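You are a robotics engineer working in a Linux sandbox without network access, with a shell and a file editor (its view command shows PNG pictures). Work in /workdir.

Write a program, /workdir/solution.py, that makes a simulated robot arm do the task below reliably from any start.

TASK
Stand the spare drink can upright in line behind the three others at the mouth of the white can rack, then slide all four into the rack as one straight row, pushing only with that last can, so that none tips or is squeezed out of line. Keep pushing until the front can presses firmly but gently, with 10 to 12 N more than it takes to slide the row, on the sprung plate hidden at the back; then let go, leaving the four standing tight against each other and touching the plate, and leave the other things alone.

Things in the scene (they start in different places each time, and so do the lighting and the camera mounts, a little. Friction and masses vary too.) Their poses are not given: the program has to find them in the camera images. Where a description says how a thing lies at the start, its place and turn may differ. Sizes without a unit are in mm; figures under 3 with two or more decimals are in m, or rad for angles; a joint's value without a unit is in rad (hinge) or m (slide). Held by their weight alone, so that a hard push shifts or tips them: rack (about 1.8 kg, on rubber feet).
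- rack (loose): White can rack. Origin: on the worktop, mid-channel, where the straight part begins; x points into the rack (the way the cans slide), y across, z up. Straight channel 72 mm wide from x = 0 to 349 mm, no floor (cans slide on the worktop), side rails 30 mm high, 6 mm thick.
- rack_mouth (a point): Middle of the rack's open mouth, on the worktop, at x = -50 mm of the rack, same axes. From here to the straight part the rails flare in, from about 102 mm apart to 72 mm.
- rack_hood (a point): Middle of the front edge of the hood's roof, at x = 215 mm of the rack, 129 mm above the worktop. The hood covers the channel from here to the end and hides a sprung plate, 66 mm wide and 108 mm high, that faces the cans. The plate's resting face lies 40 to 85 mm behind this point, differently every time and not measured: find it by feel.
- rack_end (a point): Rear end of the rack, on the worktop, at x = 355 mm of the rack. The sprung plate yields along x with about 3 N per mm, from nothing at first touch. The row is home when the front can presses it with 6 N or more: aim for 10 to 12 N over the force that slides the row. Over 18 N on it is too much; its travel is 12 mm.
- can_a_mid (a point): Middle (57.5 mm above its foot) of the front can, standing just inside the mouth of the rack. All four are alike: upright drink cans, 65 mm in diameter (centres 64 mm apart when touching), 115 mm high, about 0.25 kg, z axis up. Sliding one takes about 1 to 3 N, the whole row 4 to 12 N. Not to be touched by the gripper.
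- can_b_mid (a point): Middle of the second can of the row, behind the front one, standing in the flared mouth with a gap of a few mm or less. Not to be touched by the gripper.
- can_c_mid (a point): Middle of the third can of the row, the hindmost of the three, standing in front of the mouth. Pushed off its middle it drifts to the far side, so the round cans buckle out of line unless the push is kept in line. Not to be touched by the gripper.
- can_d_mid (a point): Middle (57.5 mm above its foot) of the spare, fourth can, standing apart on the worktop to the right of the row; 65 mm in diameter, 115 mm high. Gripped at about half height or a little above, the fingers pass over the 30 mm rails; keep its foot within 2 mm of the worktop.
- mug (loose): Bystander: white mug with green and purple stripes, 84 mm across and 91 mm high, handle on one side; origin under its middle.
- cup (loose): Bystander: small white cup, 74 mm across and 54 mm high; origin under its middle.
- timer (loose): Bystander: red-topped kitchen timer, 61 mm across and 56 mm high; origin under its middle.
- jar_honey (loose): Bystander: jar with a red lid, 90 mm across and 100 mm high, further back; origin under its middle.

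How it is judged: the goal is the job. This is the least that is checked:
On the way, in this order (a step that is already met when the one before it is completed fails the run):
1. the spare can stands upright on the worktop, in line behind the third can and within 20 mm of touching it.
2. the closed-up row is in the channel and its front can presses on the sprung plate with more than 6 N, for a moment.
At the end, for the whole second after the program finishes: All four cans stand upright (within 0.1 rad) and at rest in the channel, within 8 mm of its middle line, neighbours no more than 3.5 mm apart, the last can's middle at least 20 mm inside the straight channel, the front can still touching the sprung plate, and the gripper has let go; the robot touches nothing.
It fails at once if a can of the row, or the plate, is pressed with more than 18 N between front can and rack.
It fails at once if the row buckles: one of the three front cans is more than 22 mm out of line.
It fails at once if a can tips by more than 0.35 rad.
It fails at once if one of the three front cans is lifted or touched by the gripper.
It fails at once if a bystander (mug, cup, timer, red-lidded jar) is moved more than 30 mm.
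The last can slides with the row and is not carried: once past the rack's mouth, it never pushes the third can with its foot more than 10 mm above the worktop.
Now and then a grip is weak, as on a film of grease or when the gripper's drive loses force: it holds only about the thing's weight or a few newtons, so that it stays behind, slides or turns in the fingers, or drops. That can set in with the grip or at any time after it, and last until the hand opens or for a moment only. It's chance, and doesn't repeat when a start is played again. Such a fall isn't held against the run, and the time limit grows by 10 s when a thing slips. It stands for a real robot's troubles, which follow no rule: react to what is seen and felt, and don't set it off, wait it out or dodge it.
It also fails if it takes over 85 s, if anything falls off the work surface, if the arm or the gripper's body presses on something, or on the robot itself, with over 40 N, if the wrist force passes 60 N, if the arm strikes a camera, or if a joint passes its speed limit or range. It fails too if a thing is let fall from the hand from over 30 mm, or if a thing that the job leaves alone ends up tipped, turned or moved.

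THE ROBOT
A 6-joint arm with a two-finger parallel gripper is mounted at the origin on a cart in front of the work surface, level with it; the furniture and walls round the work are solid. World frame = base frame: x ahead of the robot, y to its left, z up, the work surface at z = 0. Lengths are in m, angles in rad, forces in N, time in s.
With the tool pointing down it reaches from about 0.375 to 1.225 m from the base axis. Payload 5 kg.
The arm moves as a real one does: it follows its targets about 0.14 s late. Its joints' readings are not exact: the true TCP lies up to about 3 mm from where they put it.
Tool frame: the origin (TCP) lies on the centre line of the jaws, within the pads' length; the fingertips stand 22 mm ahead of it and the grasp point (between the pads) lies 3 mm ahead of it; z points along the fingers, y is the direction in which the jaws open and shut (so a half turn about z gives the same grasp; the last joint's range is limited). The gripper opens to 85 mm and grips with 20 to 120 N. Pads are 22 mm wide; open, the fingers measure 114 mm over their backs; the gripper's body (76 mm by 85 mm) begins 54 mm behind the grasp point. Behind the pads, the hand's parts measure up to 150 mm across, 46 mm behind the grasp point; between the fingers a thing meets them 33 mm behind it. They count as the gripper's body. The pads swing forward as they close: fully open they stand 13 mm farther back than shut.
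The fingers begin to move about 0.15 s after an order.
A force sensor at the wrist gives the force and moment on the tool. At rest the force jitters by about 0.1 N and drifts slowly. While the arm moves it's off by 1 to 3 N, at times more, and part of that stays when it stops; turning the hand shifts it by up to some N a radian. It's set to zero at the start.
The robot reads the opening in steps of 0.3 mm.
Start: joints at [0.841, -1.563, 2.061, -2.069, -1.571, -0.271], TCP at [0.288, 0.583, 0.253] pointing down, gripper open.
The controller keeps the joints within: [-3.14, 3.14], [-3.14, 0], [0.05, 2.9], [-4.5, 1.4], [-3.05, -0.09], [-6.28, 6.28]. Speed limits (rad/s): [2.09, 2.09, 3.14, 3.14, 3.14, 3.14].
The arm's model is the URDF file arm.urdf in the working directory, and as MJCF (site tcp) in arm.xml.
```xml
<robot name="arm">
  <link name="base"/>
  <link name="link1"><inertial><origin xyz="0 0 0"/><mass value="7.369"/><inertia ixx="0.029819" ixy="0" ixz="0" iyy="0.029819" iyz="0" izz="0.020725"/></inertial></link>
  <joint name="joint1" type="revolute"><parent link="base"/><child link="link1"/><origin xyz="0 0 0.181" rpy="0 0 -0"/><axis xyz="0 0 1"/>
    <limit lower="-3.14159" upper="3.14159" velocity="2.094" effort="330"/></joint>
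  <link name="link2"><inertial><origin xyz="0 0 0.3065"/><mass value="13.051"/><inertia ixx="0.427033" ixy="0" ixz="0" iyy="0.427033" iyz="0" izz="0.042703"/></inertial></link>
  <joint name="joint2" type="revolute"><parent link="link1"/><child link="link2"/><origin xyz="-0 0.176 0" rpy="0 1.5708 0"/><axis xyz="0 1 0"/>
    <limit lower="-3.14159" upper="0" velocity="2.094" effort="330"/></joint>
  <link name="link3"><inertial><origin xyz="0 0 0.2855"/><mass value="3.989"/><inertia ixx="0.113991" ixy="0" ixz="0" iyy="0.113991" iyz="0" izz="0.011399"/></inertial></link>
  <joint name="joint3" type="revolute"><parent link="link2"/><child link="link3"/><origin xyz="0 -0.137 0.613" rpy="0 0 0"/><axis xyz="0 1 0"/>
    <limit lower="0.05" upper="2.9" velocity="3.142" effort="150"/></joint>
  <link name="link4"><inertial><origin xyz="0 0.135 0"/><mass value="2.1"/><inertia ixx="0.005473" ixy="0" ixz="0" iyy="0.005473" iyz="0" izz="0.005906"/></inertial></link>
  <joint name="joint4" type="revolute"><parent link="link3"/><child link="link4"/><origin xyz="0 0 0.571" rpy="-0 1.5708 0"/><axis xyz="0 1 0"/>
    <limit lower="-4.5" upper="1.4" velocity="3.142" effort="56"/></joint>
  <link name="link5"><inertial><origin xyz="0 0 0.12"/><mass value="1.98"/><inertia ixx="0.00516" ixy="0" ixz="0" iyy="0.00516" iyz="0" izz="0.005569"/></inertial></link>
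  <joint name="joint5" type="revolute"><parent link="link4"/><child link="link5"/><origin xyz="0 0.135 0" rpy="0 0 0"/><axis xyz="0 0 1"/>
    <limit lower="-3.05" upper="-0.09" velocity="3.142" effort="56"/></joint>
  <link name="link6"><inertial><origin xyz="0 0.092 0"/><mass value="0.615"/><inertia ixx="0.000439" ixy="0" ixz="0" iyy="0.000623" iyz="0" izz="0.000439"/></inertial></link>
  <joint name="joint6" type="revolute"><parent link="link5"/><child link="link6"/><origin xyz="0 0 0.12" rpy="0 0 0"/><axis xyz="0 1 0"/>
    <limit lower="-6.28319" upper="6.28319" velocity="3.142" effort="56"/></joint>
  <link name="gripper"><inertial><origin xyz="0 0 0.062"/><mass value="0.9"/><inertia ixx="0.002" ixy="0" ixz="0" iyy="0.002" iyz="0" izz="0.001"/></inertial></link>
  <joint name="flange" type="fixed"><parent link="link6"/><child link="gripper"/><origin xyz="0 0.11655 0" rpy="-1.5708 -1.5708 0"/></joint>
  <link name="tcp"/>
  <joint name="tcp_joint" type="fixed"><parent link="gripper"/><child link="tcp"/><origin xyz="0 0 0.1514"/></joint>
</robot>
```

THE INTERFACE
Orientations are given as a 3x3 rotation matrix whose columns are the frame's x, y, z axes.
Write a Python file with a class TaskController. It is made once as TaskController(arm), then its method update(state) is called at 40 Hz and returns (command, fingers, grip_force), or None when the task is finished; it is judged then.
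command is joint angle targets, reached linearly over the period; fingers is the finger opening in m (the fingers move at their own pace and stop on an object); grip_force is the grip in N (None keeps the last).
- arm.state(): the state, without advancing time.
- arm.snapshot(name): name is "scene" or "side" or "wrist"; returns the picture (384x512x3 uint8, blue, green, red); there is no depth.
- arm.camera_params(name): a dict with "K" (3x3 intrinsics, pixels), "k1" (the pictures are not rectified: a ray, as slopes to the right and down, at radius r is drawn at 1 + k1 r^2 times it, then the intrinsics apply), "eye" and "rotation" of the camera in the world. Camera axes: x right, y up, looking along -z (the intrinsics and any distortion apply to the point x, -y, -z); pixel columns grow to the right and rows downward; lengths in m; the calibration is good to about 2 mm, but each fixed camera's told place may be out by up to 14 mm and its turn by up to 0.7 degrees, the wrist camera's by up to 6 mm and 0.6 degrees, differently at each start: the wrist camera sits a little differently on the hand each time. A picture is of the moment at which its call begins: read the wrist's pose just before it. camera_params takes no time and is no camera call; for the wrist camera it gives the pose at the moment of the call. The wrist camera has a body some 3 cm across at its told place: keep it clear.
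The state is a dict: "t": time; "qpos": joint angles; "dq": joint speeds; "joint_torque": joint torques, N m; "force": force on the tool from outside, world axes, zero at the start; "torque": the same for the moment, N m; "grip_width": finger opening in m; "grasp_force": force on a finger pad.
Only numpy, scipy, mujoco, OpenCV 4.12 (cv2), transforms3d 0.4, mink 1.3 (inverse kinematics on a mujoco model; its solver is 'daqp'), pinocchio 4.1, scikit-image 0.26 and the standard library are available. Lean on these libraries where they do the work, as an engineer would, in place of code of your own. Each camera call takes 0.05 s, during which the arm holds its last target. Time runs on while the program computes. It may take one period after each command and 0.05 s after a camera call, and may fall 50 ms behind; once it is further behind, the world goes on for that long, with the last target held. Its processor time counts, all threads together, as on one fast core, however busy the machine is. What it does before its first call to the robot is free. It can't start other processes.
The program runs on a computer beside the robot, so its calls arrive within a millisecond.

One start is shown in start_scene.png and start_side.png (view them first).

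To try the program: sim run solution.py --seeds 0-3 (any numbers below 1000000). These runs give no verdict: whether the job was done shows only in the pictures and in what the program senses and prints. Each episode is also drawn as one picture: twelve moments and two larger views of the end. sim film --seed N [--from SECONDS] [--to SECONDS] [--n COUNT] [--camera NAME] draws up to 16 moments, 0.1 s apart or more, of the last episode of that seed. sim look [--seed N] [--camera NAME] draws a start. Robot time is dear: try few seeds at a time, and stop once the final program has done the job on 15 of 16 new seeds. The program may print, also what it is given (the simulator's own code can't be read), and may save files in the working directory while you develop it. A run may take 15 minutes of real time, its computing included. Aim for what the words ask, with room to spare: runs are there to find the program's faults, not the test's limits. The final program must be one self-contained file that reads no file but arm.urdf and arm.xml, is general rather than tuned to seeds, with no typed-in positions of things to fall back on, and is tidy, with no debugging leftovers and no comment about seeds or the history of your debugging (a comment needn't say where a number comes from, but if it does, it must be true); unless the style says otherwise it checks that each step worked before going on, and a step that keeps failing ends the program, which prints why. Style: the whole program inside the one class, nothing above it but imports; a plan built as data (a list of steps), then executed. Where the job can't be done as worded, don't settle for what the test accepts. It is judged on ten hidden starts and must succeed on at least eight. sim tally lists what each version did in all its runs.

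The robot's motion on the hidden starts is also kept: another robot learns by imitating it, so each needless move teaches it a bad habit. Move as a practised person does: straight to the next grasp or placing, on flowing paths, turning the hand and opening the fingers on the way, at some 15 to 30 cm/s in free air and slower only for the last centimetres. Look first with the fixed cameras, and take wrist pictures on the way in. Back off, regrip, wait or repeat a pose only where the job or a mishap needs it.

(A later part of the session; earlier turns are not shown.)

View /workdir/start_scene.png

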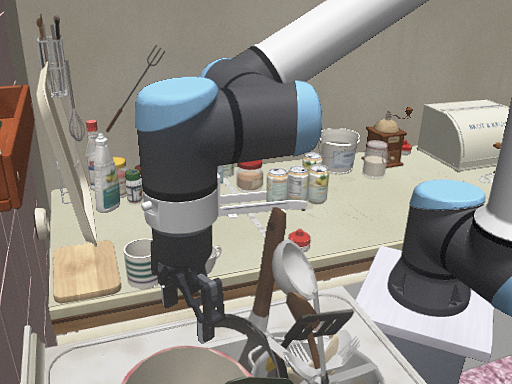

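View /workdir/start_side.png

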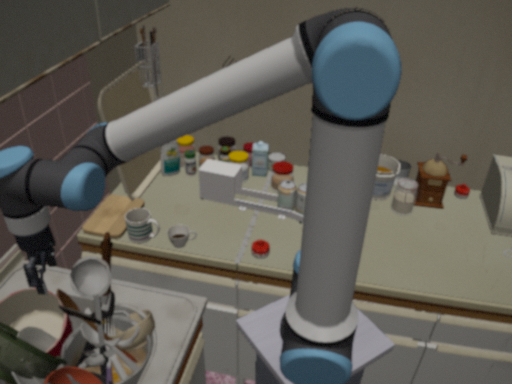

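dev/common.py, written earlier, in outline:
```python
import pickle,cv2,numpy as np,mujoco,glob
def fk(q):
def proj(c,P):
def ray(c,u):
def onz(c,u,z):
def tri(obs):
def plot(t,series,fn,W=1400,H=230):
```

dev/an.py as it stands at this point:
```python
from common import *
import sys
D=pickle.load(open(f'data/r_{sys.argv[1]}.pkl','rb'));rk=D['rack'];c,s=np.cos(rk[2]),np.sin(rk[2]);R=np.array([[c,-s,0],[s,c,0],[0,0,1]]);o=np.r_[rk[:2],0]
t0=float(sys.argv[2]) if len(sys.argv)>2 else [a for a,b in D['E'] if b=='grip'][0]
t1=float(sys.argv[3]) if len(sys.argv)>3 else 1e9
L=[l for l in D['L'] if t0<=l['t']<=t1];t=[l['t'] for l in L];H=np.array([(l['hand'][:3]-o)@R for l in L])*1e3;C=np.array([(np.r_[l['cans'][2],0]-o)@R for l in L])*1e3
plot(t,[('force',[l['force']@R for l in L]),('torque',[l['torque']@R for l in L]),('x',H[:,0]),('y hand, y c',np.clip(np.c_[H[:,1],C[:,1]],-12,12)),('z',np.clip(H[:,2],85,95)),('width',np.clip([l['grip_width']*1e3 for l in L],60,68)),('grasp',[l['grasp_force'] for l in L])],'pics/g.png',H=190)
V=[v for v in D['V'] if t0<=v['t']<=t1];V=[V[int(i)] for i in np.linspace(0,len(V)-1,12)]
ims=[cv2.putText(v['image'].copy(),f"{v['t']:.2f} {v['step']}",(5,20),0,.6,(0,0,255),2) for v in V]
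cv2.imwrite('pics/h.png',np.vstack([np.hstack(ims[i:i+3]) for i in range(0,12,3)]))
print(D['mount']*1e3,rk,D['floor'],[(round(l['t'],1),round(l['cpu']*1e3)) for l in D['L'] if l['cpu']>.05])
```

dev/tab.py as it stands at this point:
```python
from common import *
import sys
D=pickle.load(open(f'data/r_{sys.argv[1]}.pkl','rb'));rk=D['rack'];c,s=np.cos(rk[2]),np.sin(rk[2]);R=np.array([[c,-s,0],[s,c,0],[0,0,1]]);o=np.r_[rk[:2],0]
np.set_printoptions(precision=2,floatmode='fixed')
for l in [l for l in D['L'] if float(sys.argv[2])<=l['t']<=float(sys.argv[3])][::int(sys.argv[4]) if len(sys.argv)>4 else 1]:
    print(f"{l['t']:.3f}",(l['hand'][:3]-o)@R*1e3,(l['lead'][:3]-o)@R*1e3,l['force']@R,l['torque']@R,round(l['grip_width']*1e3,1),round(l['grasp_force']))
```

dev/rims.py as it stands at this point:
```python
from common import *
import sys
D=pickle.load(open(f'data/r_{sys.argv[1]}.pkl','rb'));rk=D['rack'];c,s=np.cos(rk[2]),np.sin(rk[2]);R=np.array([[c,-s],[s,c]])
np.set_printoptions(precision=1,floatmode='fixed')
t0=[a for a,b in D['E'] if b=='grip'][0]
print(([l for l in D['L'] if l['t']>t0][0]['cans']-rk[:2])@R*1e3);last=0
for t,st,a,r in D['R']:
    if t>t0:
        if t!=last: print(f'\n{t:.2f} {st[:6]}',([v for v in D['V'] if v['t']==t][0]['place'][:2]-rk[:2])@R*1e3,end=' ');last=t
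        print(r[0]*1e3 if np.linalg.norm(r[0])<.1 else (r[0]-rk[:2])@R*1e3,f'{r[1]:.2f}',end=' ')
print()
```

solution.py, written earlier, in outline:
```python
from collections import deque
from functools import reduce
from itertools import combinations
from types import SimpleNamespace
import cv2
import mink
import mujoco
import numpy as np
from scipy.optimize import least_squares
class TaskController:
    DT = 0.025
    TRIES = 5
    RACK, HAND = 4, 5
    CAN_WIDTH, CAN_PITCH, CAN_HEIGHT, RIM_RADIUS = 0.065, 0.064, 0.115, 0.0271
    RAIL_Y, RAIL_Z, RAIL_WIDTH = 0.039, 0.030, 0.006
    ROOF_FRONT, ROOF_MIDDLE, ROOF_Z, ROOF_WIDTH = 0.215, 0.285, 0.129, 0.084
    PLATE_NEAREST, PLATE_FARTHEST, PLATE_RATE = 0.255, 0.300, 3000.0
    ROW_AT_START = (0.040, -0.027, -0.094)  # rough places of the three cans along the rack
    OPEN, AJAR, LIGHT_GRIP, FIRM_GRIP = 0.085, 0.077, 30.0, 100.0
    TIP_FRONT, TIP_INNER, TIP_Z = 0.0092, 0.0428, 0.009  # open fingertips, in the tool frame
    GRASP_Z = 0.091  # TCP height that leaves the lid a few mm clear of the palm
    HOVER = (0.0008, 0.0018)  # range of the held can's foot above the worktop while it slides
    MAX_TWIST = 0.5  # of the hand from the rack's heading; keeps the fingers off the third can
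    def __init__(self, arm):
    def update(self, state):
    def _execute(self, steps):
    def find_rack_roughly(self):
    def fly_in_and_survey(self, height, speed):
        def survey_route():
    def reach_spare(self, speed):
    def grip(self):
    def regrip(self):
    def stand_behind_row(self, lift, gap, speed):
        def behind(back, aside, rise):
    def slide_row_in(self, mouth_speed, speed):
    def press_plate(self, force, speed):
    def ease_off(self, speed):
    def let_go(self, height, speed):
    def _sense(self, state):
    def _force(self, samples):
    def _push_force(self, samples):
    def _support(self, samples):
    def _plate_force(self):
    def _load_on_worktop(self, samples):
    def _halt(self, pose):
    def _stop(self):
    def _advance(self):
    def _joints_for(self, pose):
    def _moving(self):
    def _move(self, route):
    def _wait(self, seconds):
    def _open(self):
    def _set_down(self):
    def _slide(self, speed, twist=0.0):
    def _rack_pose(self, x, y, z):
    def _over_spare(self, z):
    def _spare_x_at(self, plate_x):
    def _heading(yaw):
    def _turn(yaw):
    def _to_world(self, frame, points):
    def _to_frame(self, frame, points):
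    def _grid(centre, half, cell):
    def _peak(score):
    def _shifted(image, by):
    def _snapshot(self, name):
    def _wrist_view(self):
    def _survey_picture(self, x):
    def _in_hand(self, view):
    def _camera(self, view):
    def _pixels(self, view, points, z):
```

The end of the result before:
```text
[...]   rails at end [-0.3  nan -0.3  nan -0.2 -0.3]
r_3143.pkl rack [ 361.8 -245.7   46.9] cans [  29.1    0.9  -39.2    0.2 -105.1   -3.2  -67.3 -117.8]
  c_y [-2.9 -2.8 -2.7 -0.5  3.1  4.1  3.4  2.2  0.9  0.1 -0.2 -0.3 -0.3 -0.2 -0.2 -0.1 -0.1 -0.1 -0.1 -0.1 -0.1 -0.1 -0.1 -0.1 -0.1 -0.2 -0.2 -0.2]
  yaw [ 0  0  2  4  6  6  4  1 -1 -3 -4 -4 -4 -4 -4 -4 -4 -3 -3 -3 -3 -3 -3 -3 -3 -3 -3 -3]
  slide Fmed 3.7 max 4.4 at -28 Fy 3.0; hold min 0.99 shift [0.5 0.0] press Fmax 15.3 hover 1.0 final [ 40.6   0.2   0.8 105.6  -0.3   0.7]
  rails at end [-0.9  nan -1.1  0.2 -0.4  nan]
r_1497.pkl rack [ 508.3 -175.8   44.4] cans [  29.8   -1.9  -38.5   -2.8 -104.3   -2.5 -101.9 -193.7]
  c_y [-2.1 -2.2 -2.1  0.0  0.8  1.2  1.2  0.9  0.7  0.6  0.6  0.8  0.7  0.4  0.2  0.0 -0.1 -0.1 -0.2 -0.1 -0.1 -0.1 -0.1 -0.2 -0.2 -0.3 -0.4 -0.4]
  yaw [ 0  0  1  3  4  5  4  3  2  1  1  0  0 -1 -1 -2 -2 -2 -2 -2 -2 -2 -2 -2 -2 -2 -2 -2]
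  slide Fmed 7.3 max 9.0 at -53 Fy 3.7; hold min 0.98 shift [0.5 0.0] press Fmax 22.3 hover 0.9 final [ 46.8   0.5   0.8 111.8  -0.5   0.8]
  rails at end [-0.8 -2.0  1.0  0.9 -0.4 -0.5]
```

```bash
cd /workdir; cat > dev/v6.py <<'E'
from common import *
import sys,os;os.chdir('/workdir');sys.path.insert(0,'/workdir')
from solution import TaskController as T
from types import SimpleNamespace as S
ims=[]
for k in sys.argv[1:]:
    D=pickle.load(open(f'data/r_{k}.pkl','rb'));c=T(None);c.rack=D['rack'];print(k,D['L'][5]['rack'],c.rack)
    for v in D['V'][4:]:
        v=S(**v);g=c._grid(c._to_world(c.rack,(0,-.12)),.3,.004);s=c._lid_scores(v,g,.004);pk=(s>.08)&(s==cv2.dilate(s,np.ones((15,15))))
        print(' ',(c._to_frame(c.rack,v.place)*1e3).round(),' | '.join(f'{(c._to_frame(c.rack,p)*1e3).round()} {q:.2f} {c._find_rim(v,p,.008)[1]:.2f}' for p,q in zip(g[pk],s[pk]) if c._find_rim(v,p,.008)[1]>.33))
    ims+=[v['image'] for v in D['V'][4:10]]
cv2.imwrite('pics/h2.png',np.vstack([np.hstack(ims[i:i+3]) for i in range(0,len(ims),3)]))
E
python dev/v6.py 3888 2698; python dev/an.py 1983 21 25;python dev/tab.py 1983 22.1 23.4
```

View /workdir/pics/h2.png

```text
3888 [ 0.385 -0.248  0.667] [ 0.385 -0.248  0.667]
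  [171.  28.] [-32. -18.] 0.22 0.34 | [ 34. -19.] 0.49 0.56
  [122.   3.] [ -73. -246.] 0.49 0.36 | [-35. -16.] 0.45 0.49 | [ 30. -17.] 0.36 0.55
  [ 75. -26.] [ -77. -243.] 0.46 0.47 | [-103.  -24.] 0.37 0.42 | [-34. -22.] 0.48 0.54 | [ 30. -17.] 0.37 0.51
  [ 36. -59.] [ -77. -243.] 0.41 0.52 | [-106.  -21.] 0.30 0.45 | [-34. -22.] 0.48 0.55 | [ 28. -20.] 0.38 0.52
  [ -5. -95.] [ -76. -249.] 0.42 0.57 | [-103.  -24.] 0.34 0.49 | [-37. -25.] 0.49 0.55 | [ 30. -17.] 0.43 0.54
  [ -46. -130.] [ -76. -249.] 0.36 0.65 | [-106.  -21.] 0.33 0.42 | [-37. -25.] 0.49 0.52 | [ 28. -20.] 0.45 0.50
  [ -78. -159.] [ -81. -249.] 0.39 0.61 | [-106.  -21.] 0.26 0.43 | [-37. -25.] 0.51 0.48 | [ 28. -20.] 0.45 0.51
2698 [ 0.448 -0.159  0.917] [ 0.448 -0.159  0.917]
  [173.  26.] [-33.  21.] 0.40 0.45 | [31. 10.] 0.32 0.60
  [123.   3.] [-101.   19.] 0.37 0.45 | [-36.  19.] 0.43 0.58 | [30. 19.] 0.32 0.64
  [ 75. -26.] [-105.   17.] 0.30 0.56 | [-36.  19.] 0.43 0.64 | [31. 10.] 0.36 0.71
  [ 36. -59.] [-104.   22.] 0.29 0.65 | [-39.  16.] 0.42 0.69 | [31. 10.] 0.31 0.79
  [ -5. -95.] [-107.   20.] 0.28 0.54 | [-39.  16.] 0.39 0.72 | [27. 16.] 0.28 0.82
  [ -46. -130.] [-107.   20.] 0.27 0.71 | [-42.  14.] 0.38 0.78 | [23. 14.] 0.27 0.85
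  [ -78. -159.] [-211. -226.] 0.21 0.47 | [-105.   17.] 0.32 0.75 | [-39.  16.] 0.36 0.80 | [23. 14.] 0.26 0.79
[  3.4766  -1.7208   0.8776  -1.0836   5.2037 -12.612 ] [ 0.4261 -0.2717  0.7875] 0.09207423560158379 [(0.0, 417), (4.1, 69), (4.4, 54), (5.4, 52), (6.1, 92), (6.2, 94), (11.6, 71), (12.8, 73), (13.0, 56), (13.6, 55), (13.8, 70), (14.0, 51), (14.2, 72), (14.4, 78), (15.0, 66), (15.2, 56), (15.8, 50), (16.4, 67), (16.6, 79), (16.8, 50), (20.3, 51), (20.7, 52), (21.4, 51), (26.9, 51), (27.6, 57), (28.0, 56), (28.3, 54), (28.7, 56)]
22.142 [71.63 -0.06 93.53] [72.77  0.00 93.56] [-17.49   0.87   0.85] [0.19 4.66 0.09] 62.0 108
22.167 [71.66 -0.06 93.53] [72.81  0.00 93.56] [-17.63   0.87   0.81] [0.19 4.69 0.10] 62.0 108
22.192 [71.69 -0.06 93.53] [72.84  0.00 93.56] [-17.79   0.89   0.81] [0.19 4.71 0.10] 62.0 108
22.217 [71.72 -0.06 93.53] [71.60 -0.06 93.56] [-17.79   0.89   0.77] [0.20 4.73 0.09] 62.0 108
22.242 [71.75 -0.06 93.53] [71.47 -0.06 93.56] [-17.99   0.98   0.85] [0.19 4.76 0.09] 62.0 108
22.267 [71.74 -0.07 93.53] [71.35 -0.06 93.56] [-17.39   0.76   0.70] [0.19 4.61 0.09] 62.0 108
22.292 [71.63 -0.09 93.53] [71.22 -0.06 93.56] [-15.65   0.58  -0.07] [0.11 4.11 0.08] 62.0 108
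22.317 [71.55 -0.08 93.52] [71.10 -0.06 93.56] [-13.76   0.39  -0.37] [0.03 3.59 0.07] 62.0 108
22.342 [71.48 -0.07 93.51] [70.97 -0.06 93.56] [-12.27   0.20  -0.70] [-0.05  3.14  0.07] 62.0 108
22.367 [71.41 -0.06 93.50] [70.85 -0.06 93.56] [-10.65  -0.11  -1.26] [-0.11  2.74  0.07] 62.0 108
22.392 [71.33 -0.06 93.50] [70.72 -0.06 93.56] [-9.29 -0.08 -1.11] [-0.15  2.37  0.05] 62.0 109
22.417 [71.26 -0.05 93.49] [70.60 -0.06 93.56] [-7.92 -0.09 -1.56] [-0.19  2.01  0.05] 62.0 109
22.442 [71.19 -0.05 93.49] [70.47 -0.06 93.56] [-6.92 -0.43 -1.88] [-0.23  1.66  0.03] 62.0 109
22.467 [71.12 -0.04 93.49] [70.35 -0.06 93.56] [-5.68 -0.15 -1.98] [-0.20  1.39  0.03] 62.0 109
22.492 [71.04 -0.02 93.47] [70.22 -0.06 93.56] [-4.64 -0.37 -2.45] [-0.20  1.08  0.04] 62.0 109
22.517 [70.97 -0.01 93.47] [70.10 -0.06 93.56] [-3.69 -0.32 -2.22] [-0.21  0.84  0.03] 62.0 109
22.542 [70.89  0.00 93.46] [69.97 -0.06 93.56] [-2.89 -0.21 -2.37] [-0.19  0.60  0.02] 62.0 109
22.567 [70.80  0.02 93.45] [69.85 -0.06 93.56] [-2.47 -0.29 -2.00] [-0.15  0.46  0.01] 62.0 109
22.592 [70.71  0.03 93.45] [69.72 -0.06 93.56] [-1.97 -0.01 -1.72] [-0.10  0.39  0.03] 62.0 109
22.617 [70.61  0.04 93.44] [70.61  0.04 93.48] [-1.56  0.10 -1.65] [-0.06  0.33  0.01] 62.0 109
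22.642 [70.50  0.05 93.44] [70.61  0.04 93.41] [-1.86  0.01 -1.36] [-0.02  0.27  0.03] 62.0 109
22.667 [70.41  0.06 93.44] [70.61  0.04 93.33] [-2.04  0.04 -1.28] [-0.03  0.28  0.02] 62.0 109
22.692 [70.38  0.07 93.43] [70.61  0.04 93.26] [-1.79 -0.05 -1.50] [-0.06  0.26  0.02] 62.0 109
22.717 [70.39  0.08 93.42] [70.61  0.04 93.18] [-2.17  0.11 -0.99] [-0.05  0.35  0.02] 62.0 109
22.742 [70.42  0.08 93.41] [70.61  0.04 93.41] [-2.31  0.36 -0.14] [0.04 0.44 0.03] 62.0 109
22.767 [70.45  0.08 93.39] [70.61  0.04 93.41] [-2.83  0.71  0.88] [0.19 0.52 0.04] 62.0 109
22.792 [70.47  0.08 93.37] [70.61  0.04 93.41] [-2.82  1.28  1.75] [0.33 0.56 0.05] 62.0 109
22.817 [70.49  0.08 93.36] [70.61  0.04 93.41] [-2.95  1.41  1.82] [0.39 0.55 0.04] 62.0 109
22.842 [70.49  0.08 93.36] [70.61  0.04 93.41] [-2.86  1.43  1.69] [0.39 0.56 0.04] 62.0 109
22.867 [70.49  0.07 93.37] [70.61  0.04 93.41] [-2.80  1.09  1.65] [0.36 0.56 0.04] 62.0 109
22.892 [70.49  0.08 93.37] [70.61  0.04 93.41] [-2.76  1.11  1.41] [0.33 0.56 0.05] 62.0 109
22.917 [70.46  0.13 93.33] [70.61  0.04 93.41] [ 0.23  0.97 -0.33] [ 0.04 -0.08 -0.00] 64.4 0
22.942 [70.52  0.14 93.32] [70.61  0.04 93.41] [-0.13  0.34  0.41] [-0.01  0.00  0.00] 67.7 0
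22.967 [70.56  0.10 93.36] [70.61  0.04 93.41] [-0.02  0.26  0.47] [-0.01 -0.02  0.00] 71.3 0
22.992 [70.58  0.07 93.38] [70.61  0.04 93.41] [-0.03  0.16  0.41] [-0.02 -0.00  0.00] 74.5 0
23.017 [70.59  0.05 93.40] [70.61  0.04 93.41] [0.01 0.00 0.34] [-0.00 -0.01  0.00] 77.8 0
23.042 [70.59  0.05 93.40] [70.61  0.04 93.41] [0.01 0.17 0.36] [-0.02 -0.01  0.01] 81.1 0
23.067 [70.60  0.04 93.40] [70.61  0.04 97.16] [0.04 0.23 0.47] [-0.01 -0.00  0.00] 84.1 0
23.092 [70.60  0.03 93.41] [ 70.61   0.04 100.91] [-0.05  0.18  0.36] [-0.02 -0.01 -0.00] 84.9 0
23.117 [70.60  0.04 93.41] [ 70.61   0.04 104.66] [-0.07  0.26  0.42] [-0.01 -0.00  0.00] 84.9 0
23.142 [70.60  0.04 93.42] [ 70.61   0.04 108.41] [0.14 0.10 0.18] [-0.01 -0.00 -0.00] 84.9 0
23.167 [70.60  0.05 93.44] [ 70.61   0.04 112.16] [0.08 0.30 0.24] [-0.02 -0.01 -0.00] 84.9 0
23.192 [70.60  0.05 93.50] [ 70.61   0.04 115.91] [-0.05  0.27 -0.09] [-0.01 -0.01  0.00] 84.9 0
23.217 [70.60  0.11 93.63] [ 70.61   0.04 119.66] [ 0.11  0.28 -0.38] [-0.01 -0.00 -0.01] 84.9 0
23.242 [70.60  0.11 93.91] [ 70.61   0.04 123.41] [ 0.12  0.36 -0.20] [-0.02 -0.00  0.00] 84.9 0
23.267 [70.60  0.14 94.40] [ 70.61   0.04 127.16] [ 0.20 -0.06 -0.37] [-0.02 -0.00  0.00] 84.9 0
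23.292 [70.59  0.17 95.14] [ 70.61   0.04 130.91] [ 0.34 -0.07 -0.48] [-0.02 -0.01 -0.01] 84.9 0
23.317 [70.59  0.21 96.20] [ 70.61   0.04 134.66] [ 0.35 -0.19 -1.26] [-0.00 -0.01  0.00] 84.9 0
23.342 [70.59  0.23 97.64] [ 70.61   0.04 138.41] [ 0.00 -0.67 -1.58] [ 0.00 -0.01 -0.00] 84.9 0
23.367 [70.58  0.25 99.45] [ 70.61   0.04 142.16] [-0.30 -0.71 -0.83] [-0.01 -0.01 -0.00] 84.9 0
23.392 [ 70.58   0.25 101.63] [ 70.61   0.04 145.91] [0.33 0.06 0.40] [-0.00 -0.00 -0.01] 84.9 0
```

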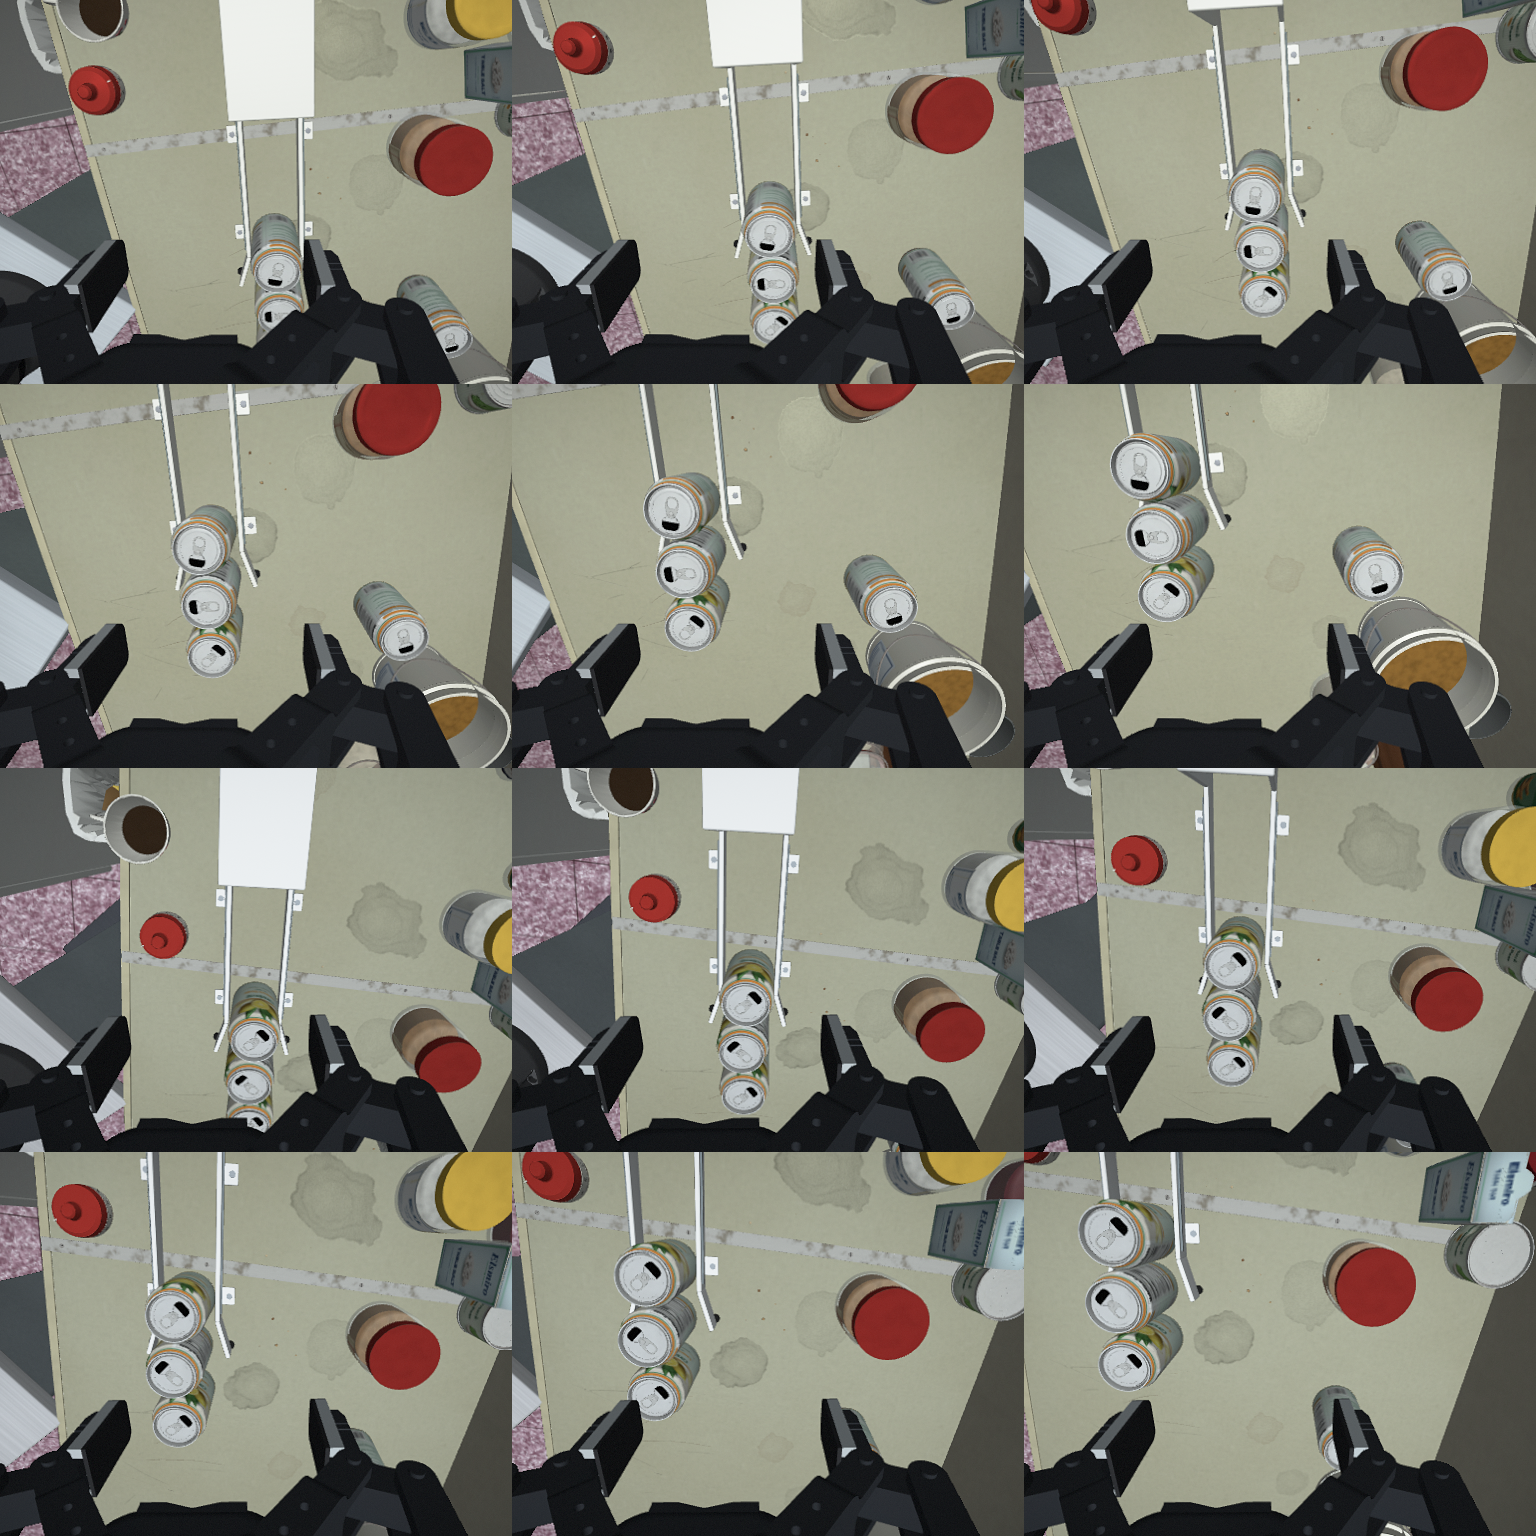

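```bash
cd /workdir; python dev/rims.py 1983 | sed -n 5,75p | cut -c1-90; python dev/an.py 1983 8 24.2
```

View /workdir/pics/g.png

View /workdir/pics/h.png

```text

8.44 stand_ [  -1.7 -148.5] [-0.5  0.5] 0.91 
8.69 stand_ [  -5.1 -147.3] [0.5 0.0] 0.91 
8.94 stand_ [ -32.8 -138.5] [0.0 0.5] 0.91 
9.19 stand_ [ -70.5 -126.5] [0.0 0.5] 0.91 
9.44 stand_ [-108.5 -114.2] [0.0 0.5] 0.91 
9.69 stand_ [-146.5 -102.0] [0.0 0.5] 0.91 
9.94 stand_ [-174.7  -83.5] [0.0 0.5] 0.91 
10.19 stand_ [-176.9  -47.0] [0.0 0.5] 0.91 
10.44 stand_ [-174.5  -11.4] [0.0 0.5] 0.91 
10.69 stand_ [-173.8   -1.5] [0.0 0.5] 0.91 
11.27 stand_ [-173.9   -1.3] [0.0 0.5] 0.91 [-103.1    0.7] 0.78 
11.47 slide_ [-173.3   -1.1] [0.5 0.0] 0.91 [-102.9    0.7] 0.75 
11.67 slide_ [-168.7   -0.6] [1.0 0.0] 0.89 [-102.6    0.7] 0.78 
11.87 slide_ [-162.9   -0.4] [1.0 0.0] 0.84 [-102.6    0.7] 0.78 
12.07 slide_ [-157.3   -0.7] [1.5 0.0] 0.81 [-97.3   0.6] 0.51 
12.27 slide_ [-151.4   -0.7] [1.5 0.0] 0.81 [-91.5   1.3] 0.66 
12.47 slide_ [-145.4   -0.6] [1.5 0.0] 0.81 [-85.5   1.2] 0.65 
12.67 slide_ [-139.4   -0.6] [1.5 0.0] 0.81 [-79.4   1.0] 0.65 
12.87 slide_ [-133.4   -0.6] [1.5 0.0] 0.81 [-73.2   0.7] 0.66 
13.07 slide_ [-127.3   -0.6] [1.5 0.0] 0.81 [-67.1   0.5] 0.63 
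13.27 slide_ [-121.3   -0.5] [1.5 0.0] 0.81 [-61.0   0.4] 0.64 
13.47 slide_ [-115.3   -0.5] [1.5 0.0] 0.81 [-54.9   0.4] 0.65 
13.67 slide_ [-109.3   -0.5] [1.5 0.0] 0.81 [-48.8   0.5] 0.66 
13.87 slide_ [-103.2   -0.5] [1.5 0.0] 0.81 [-42.7   0.6] 0.65 
14.07 slide_ [-97.2  -0.4] [1.5 0.0] 0.81 [-36.6   0.4] 0.63 
14.27 slide_ [-91.2  -0.4] [1.5 0.0] 0.81 [-30.6   0.3] 0.62 
14.47 slide_ [-85.2  -0.4] [1.5 0.0] 0.82 [-24.5   0.1] 0.62 
14.67 slide_ [-79.2  -0.4] [1.5 0.0] 0.81 [-18.5   0.0] 0.61 
14.87 slide_ [-73.2  -0.4] [1.5 0.0] 0.81 [-12.5  -0.1] 0.61 
15.07 slide_ [-67.1  -0.3] [1.5 0.0] 0.81 [-6.4 -0.1] 0.61 
15.27 slide_ [-61.1  -0.3] [1.5 0.0] 0.81 [-0.4 -0.1] 0.61 
15.47 slide_ [-54.6  -0.3] [1.5 0.0] 0.81 [ 6.1 -0.1] 0.62 
15.67 slide_ [-46.8  -0.3] [1.5 0.0] 0.81 [13.8 -0.1] 0.62 
15.87 slide_ [-37.5  -0.3] [1.5 0.0] 0.81 [23.1 -0.2] 0.61 
16.07 slide_ [-27.5  -0.3] [1.5 0.0] 0.81 [33.1 -0.3] 0.61 
16.27 slide_ [-17.5  -0.3] [1.5 0.0] 0.81 [43.1 -0.4] 0.61 
16.47 slide_ [-7.5 -0.3] [1.5 0.0] 0.81 [53.1 -0.3] 0.62 
16.67 slide_ [ 2.4 -0.3] [1.5 0.0] 0.81 [63.0 -0.3] 0.62 
16.87 slide_ [ 9.9 -0.2] [1.5 0.0] 0.81 [70.5 -0.3] 0.62 
17.22 press_ [16.1 -0.2] [1.5 0.0] 0.81 
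17.57 press_ [20.3 -0.2] [1.5 0.0] 0.81 
17.92 press_ [24.5 -0.2] [1.5 0.0] 0.81 
18.27 press_ [28.7 -0.1] [1.5 0.0] 0.81 
18.62 press_ [32.9 -0.1] [1.5 0.0] 0.81 
18.97 press_ [37.2 -0.1] [1.5 0.0] 0.81 
19.32 press_ [41.4 -0.1] [1.5 0.0] 0.81 
19.67 press_ [45.6 -0.1] [1.5 0.0] 0.81 
20.02 press_ [49.8 -0.1] [1.5 0.0] 0.81 
20.37 press_ [54.0 -0.0] [1.5 0.0] 0.81 
20.72 press_ [58.2 -0.0] [1.5 0.0] 0.81 
21.07 press_ [62.4 -0.0] [1.5 0.0] 0.81 
21.42 press_ [66.6 -0.0] [1.5 0.0] 0.82 
21.77 press_ [70.4 -0.0] [1.0 0.0] 0.82 
22.12 press_ [71.5 -0.1] [1.0 0.0] 0.82 
24.17 let_go [70.6 -0.1] [56.1  1.7] 0.74 [128.7  -0.0] 0.76 
24.57 regrip [70.6 -0.0] [56.3  1.7] 0.72 
26.97 press_ [56.4  1.4] [0.0 0.0] 0.99 
27.32 press_ [57.4  0.3] [0.5 0.0] 0.98 
27.67 press_ [58.5  0.2] [0.5 0.0] 0.98 
28.02 press_ [59.5  0.2] [0.5 0.0] 0.98 
28.37 press_ [62.6  0.2] [0.5 0.0] 0.98 
28.72 press_ [66.2  0.1] [0.5 0.0] 0.98 
30.67 let_go [66.3  0.1] [65.6  0.4] 0.71 [130.3  -0.3] 0.72 
[  3.4766  -1.7208   0.8776  -1.0836   5.2037 -12.612 ] [ 0.4261 -0.2717  0.7875] 0.09207423560158379 [(0.0, 417), (4.1, 69), (4.4, 54), (5.4, 52), (6.1, 92), (6.2, 94), (11.6, 71), (12.8, 73), (13.0, 56), (13.6, 55), (13.8, 70), (14.0, 51), (14.2, 72), (14.4, 78), (15.0, 66), (15.2, 56), (15.8, 50), (16.4, 67), (16.6, 79), (16.8, 50), (20.3, 51), (20.7, 52), (21.4, 51), (26.9, 51), (27.6, 57), (28.0, 56), (28.3, 54), (28.7, 56)]
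```

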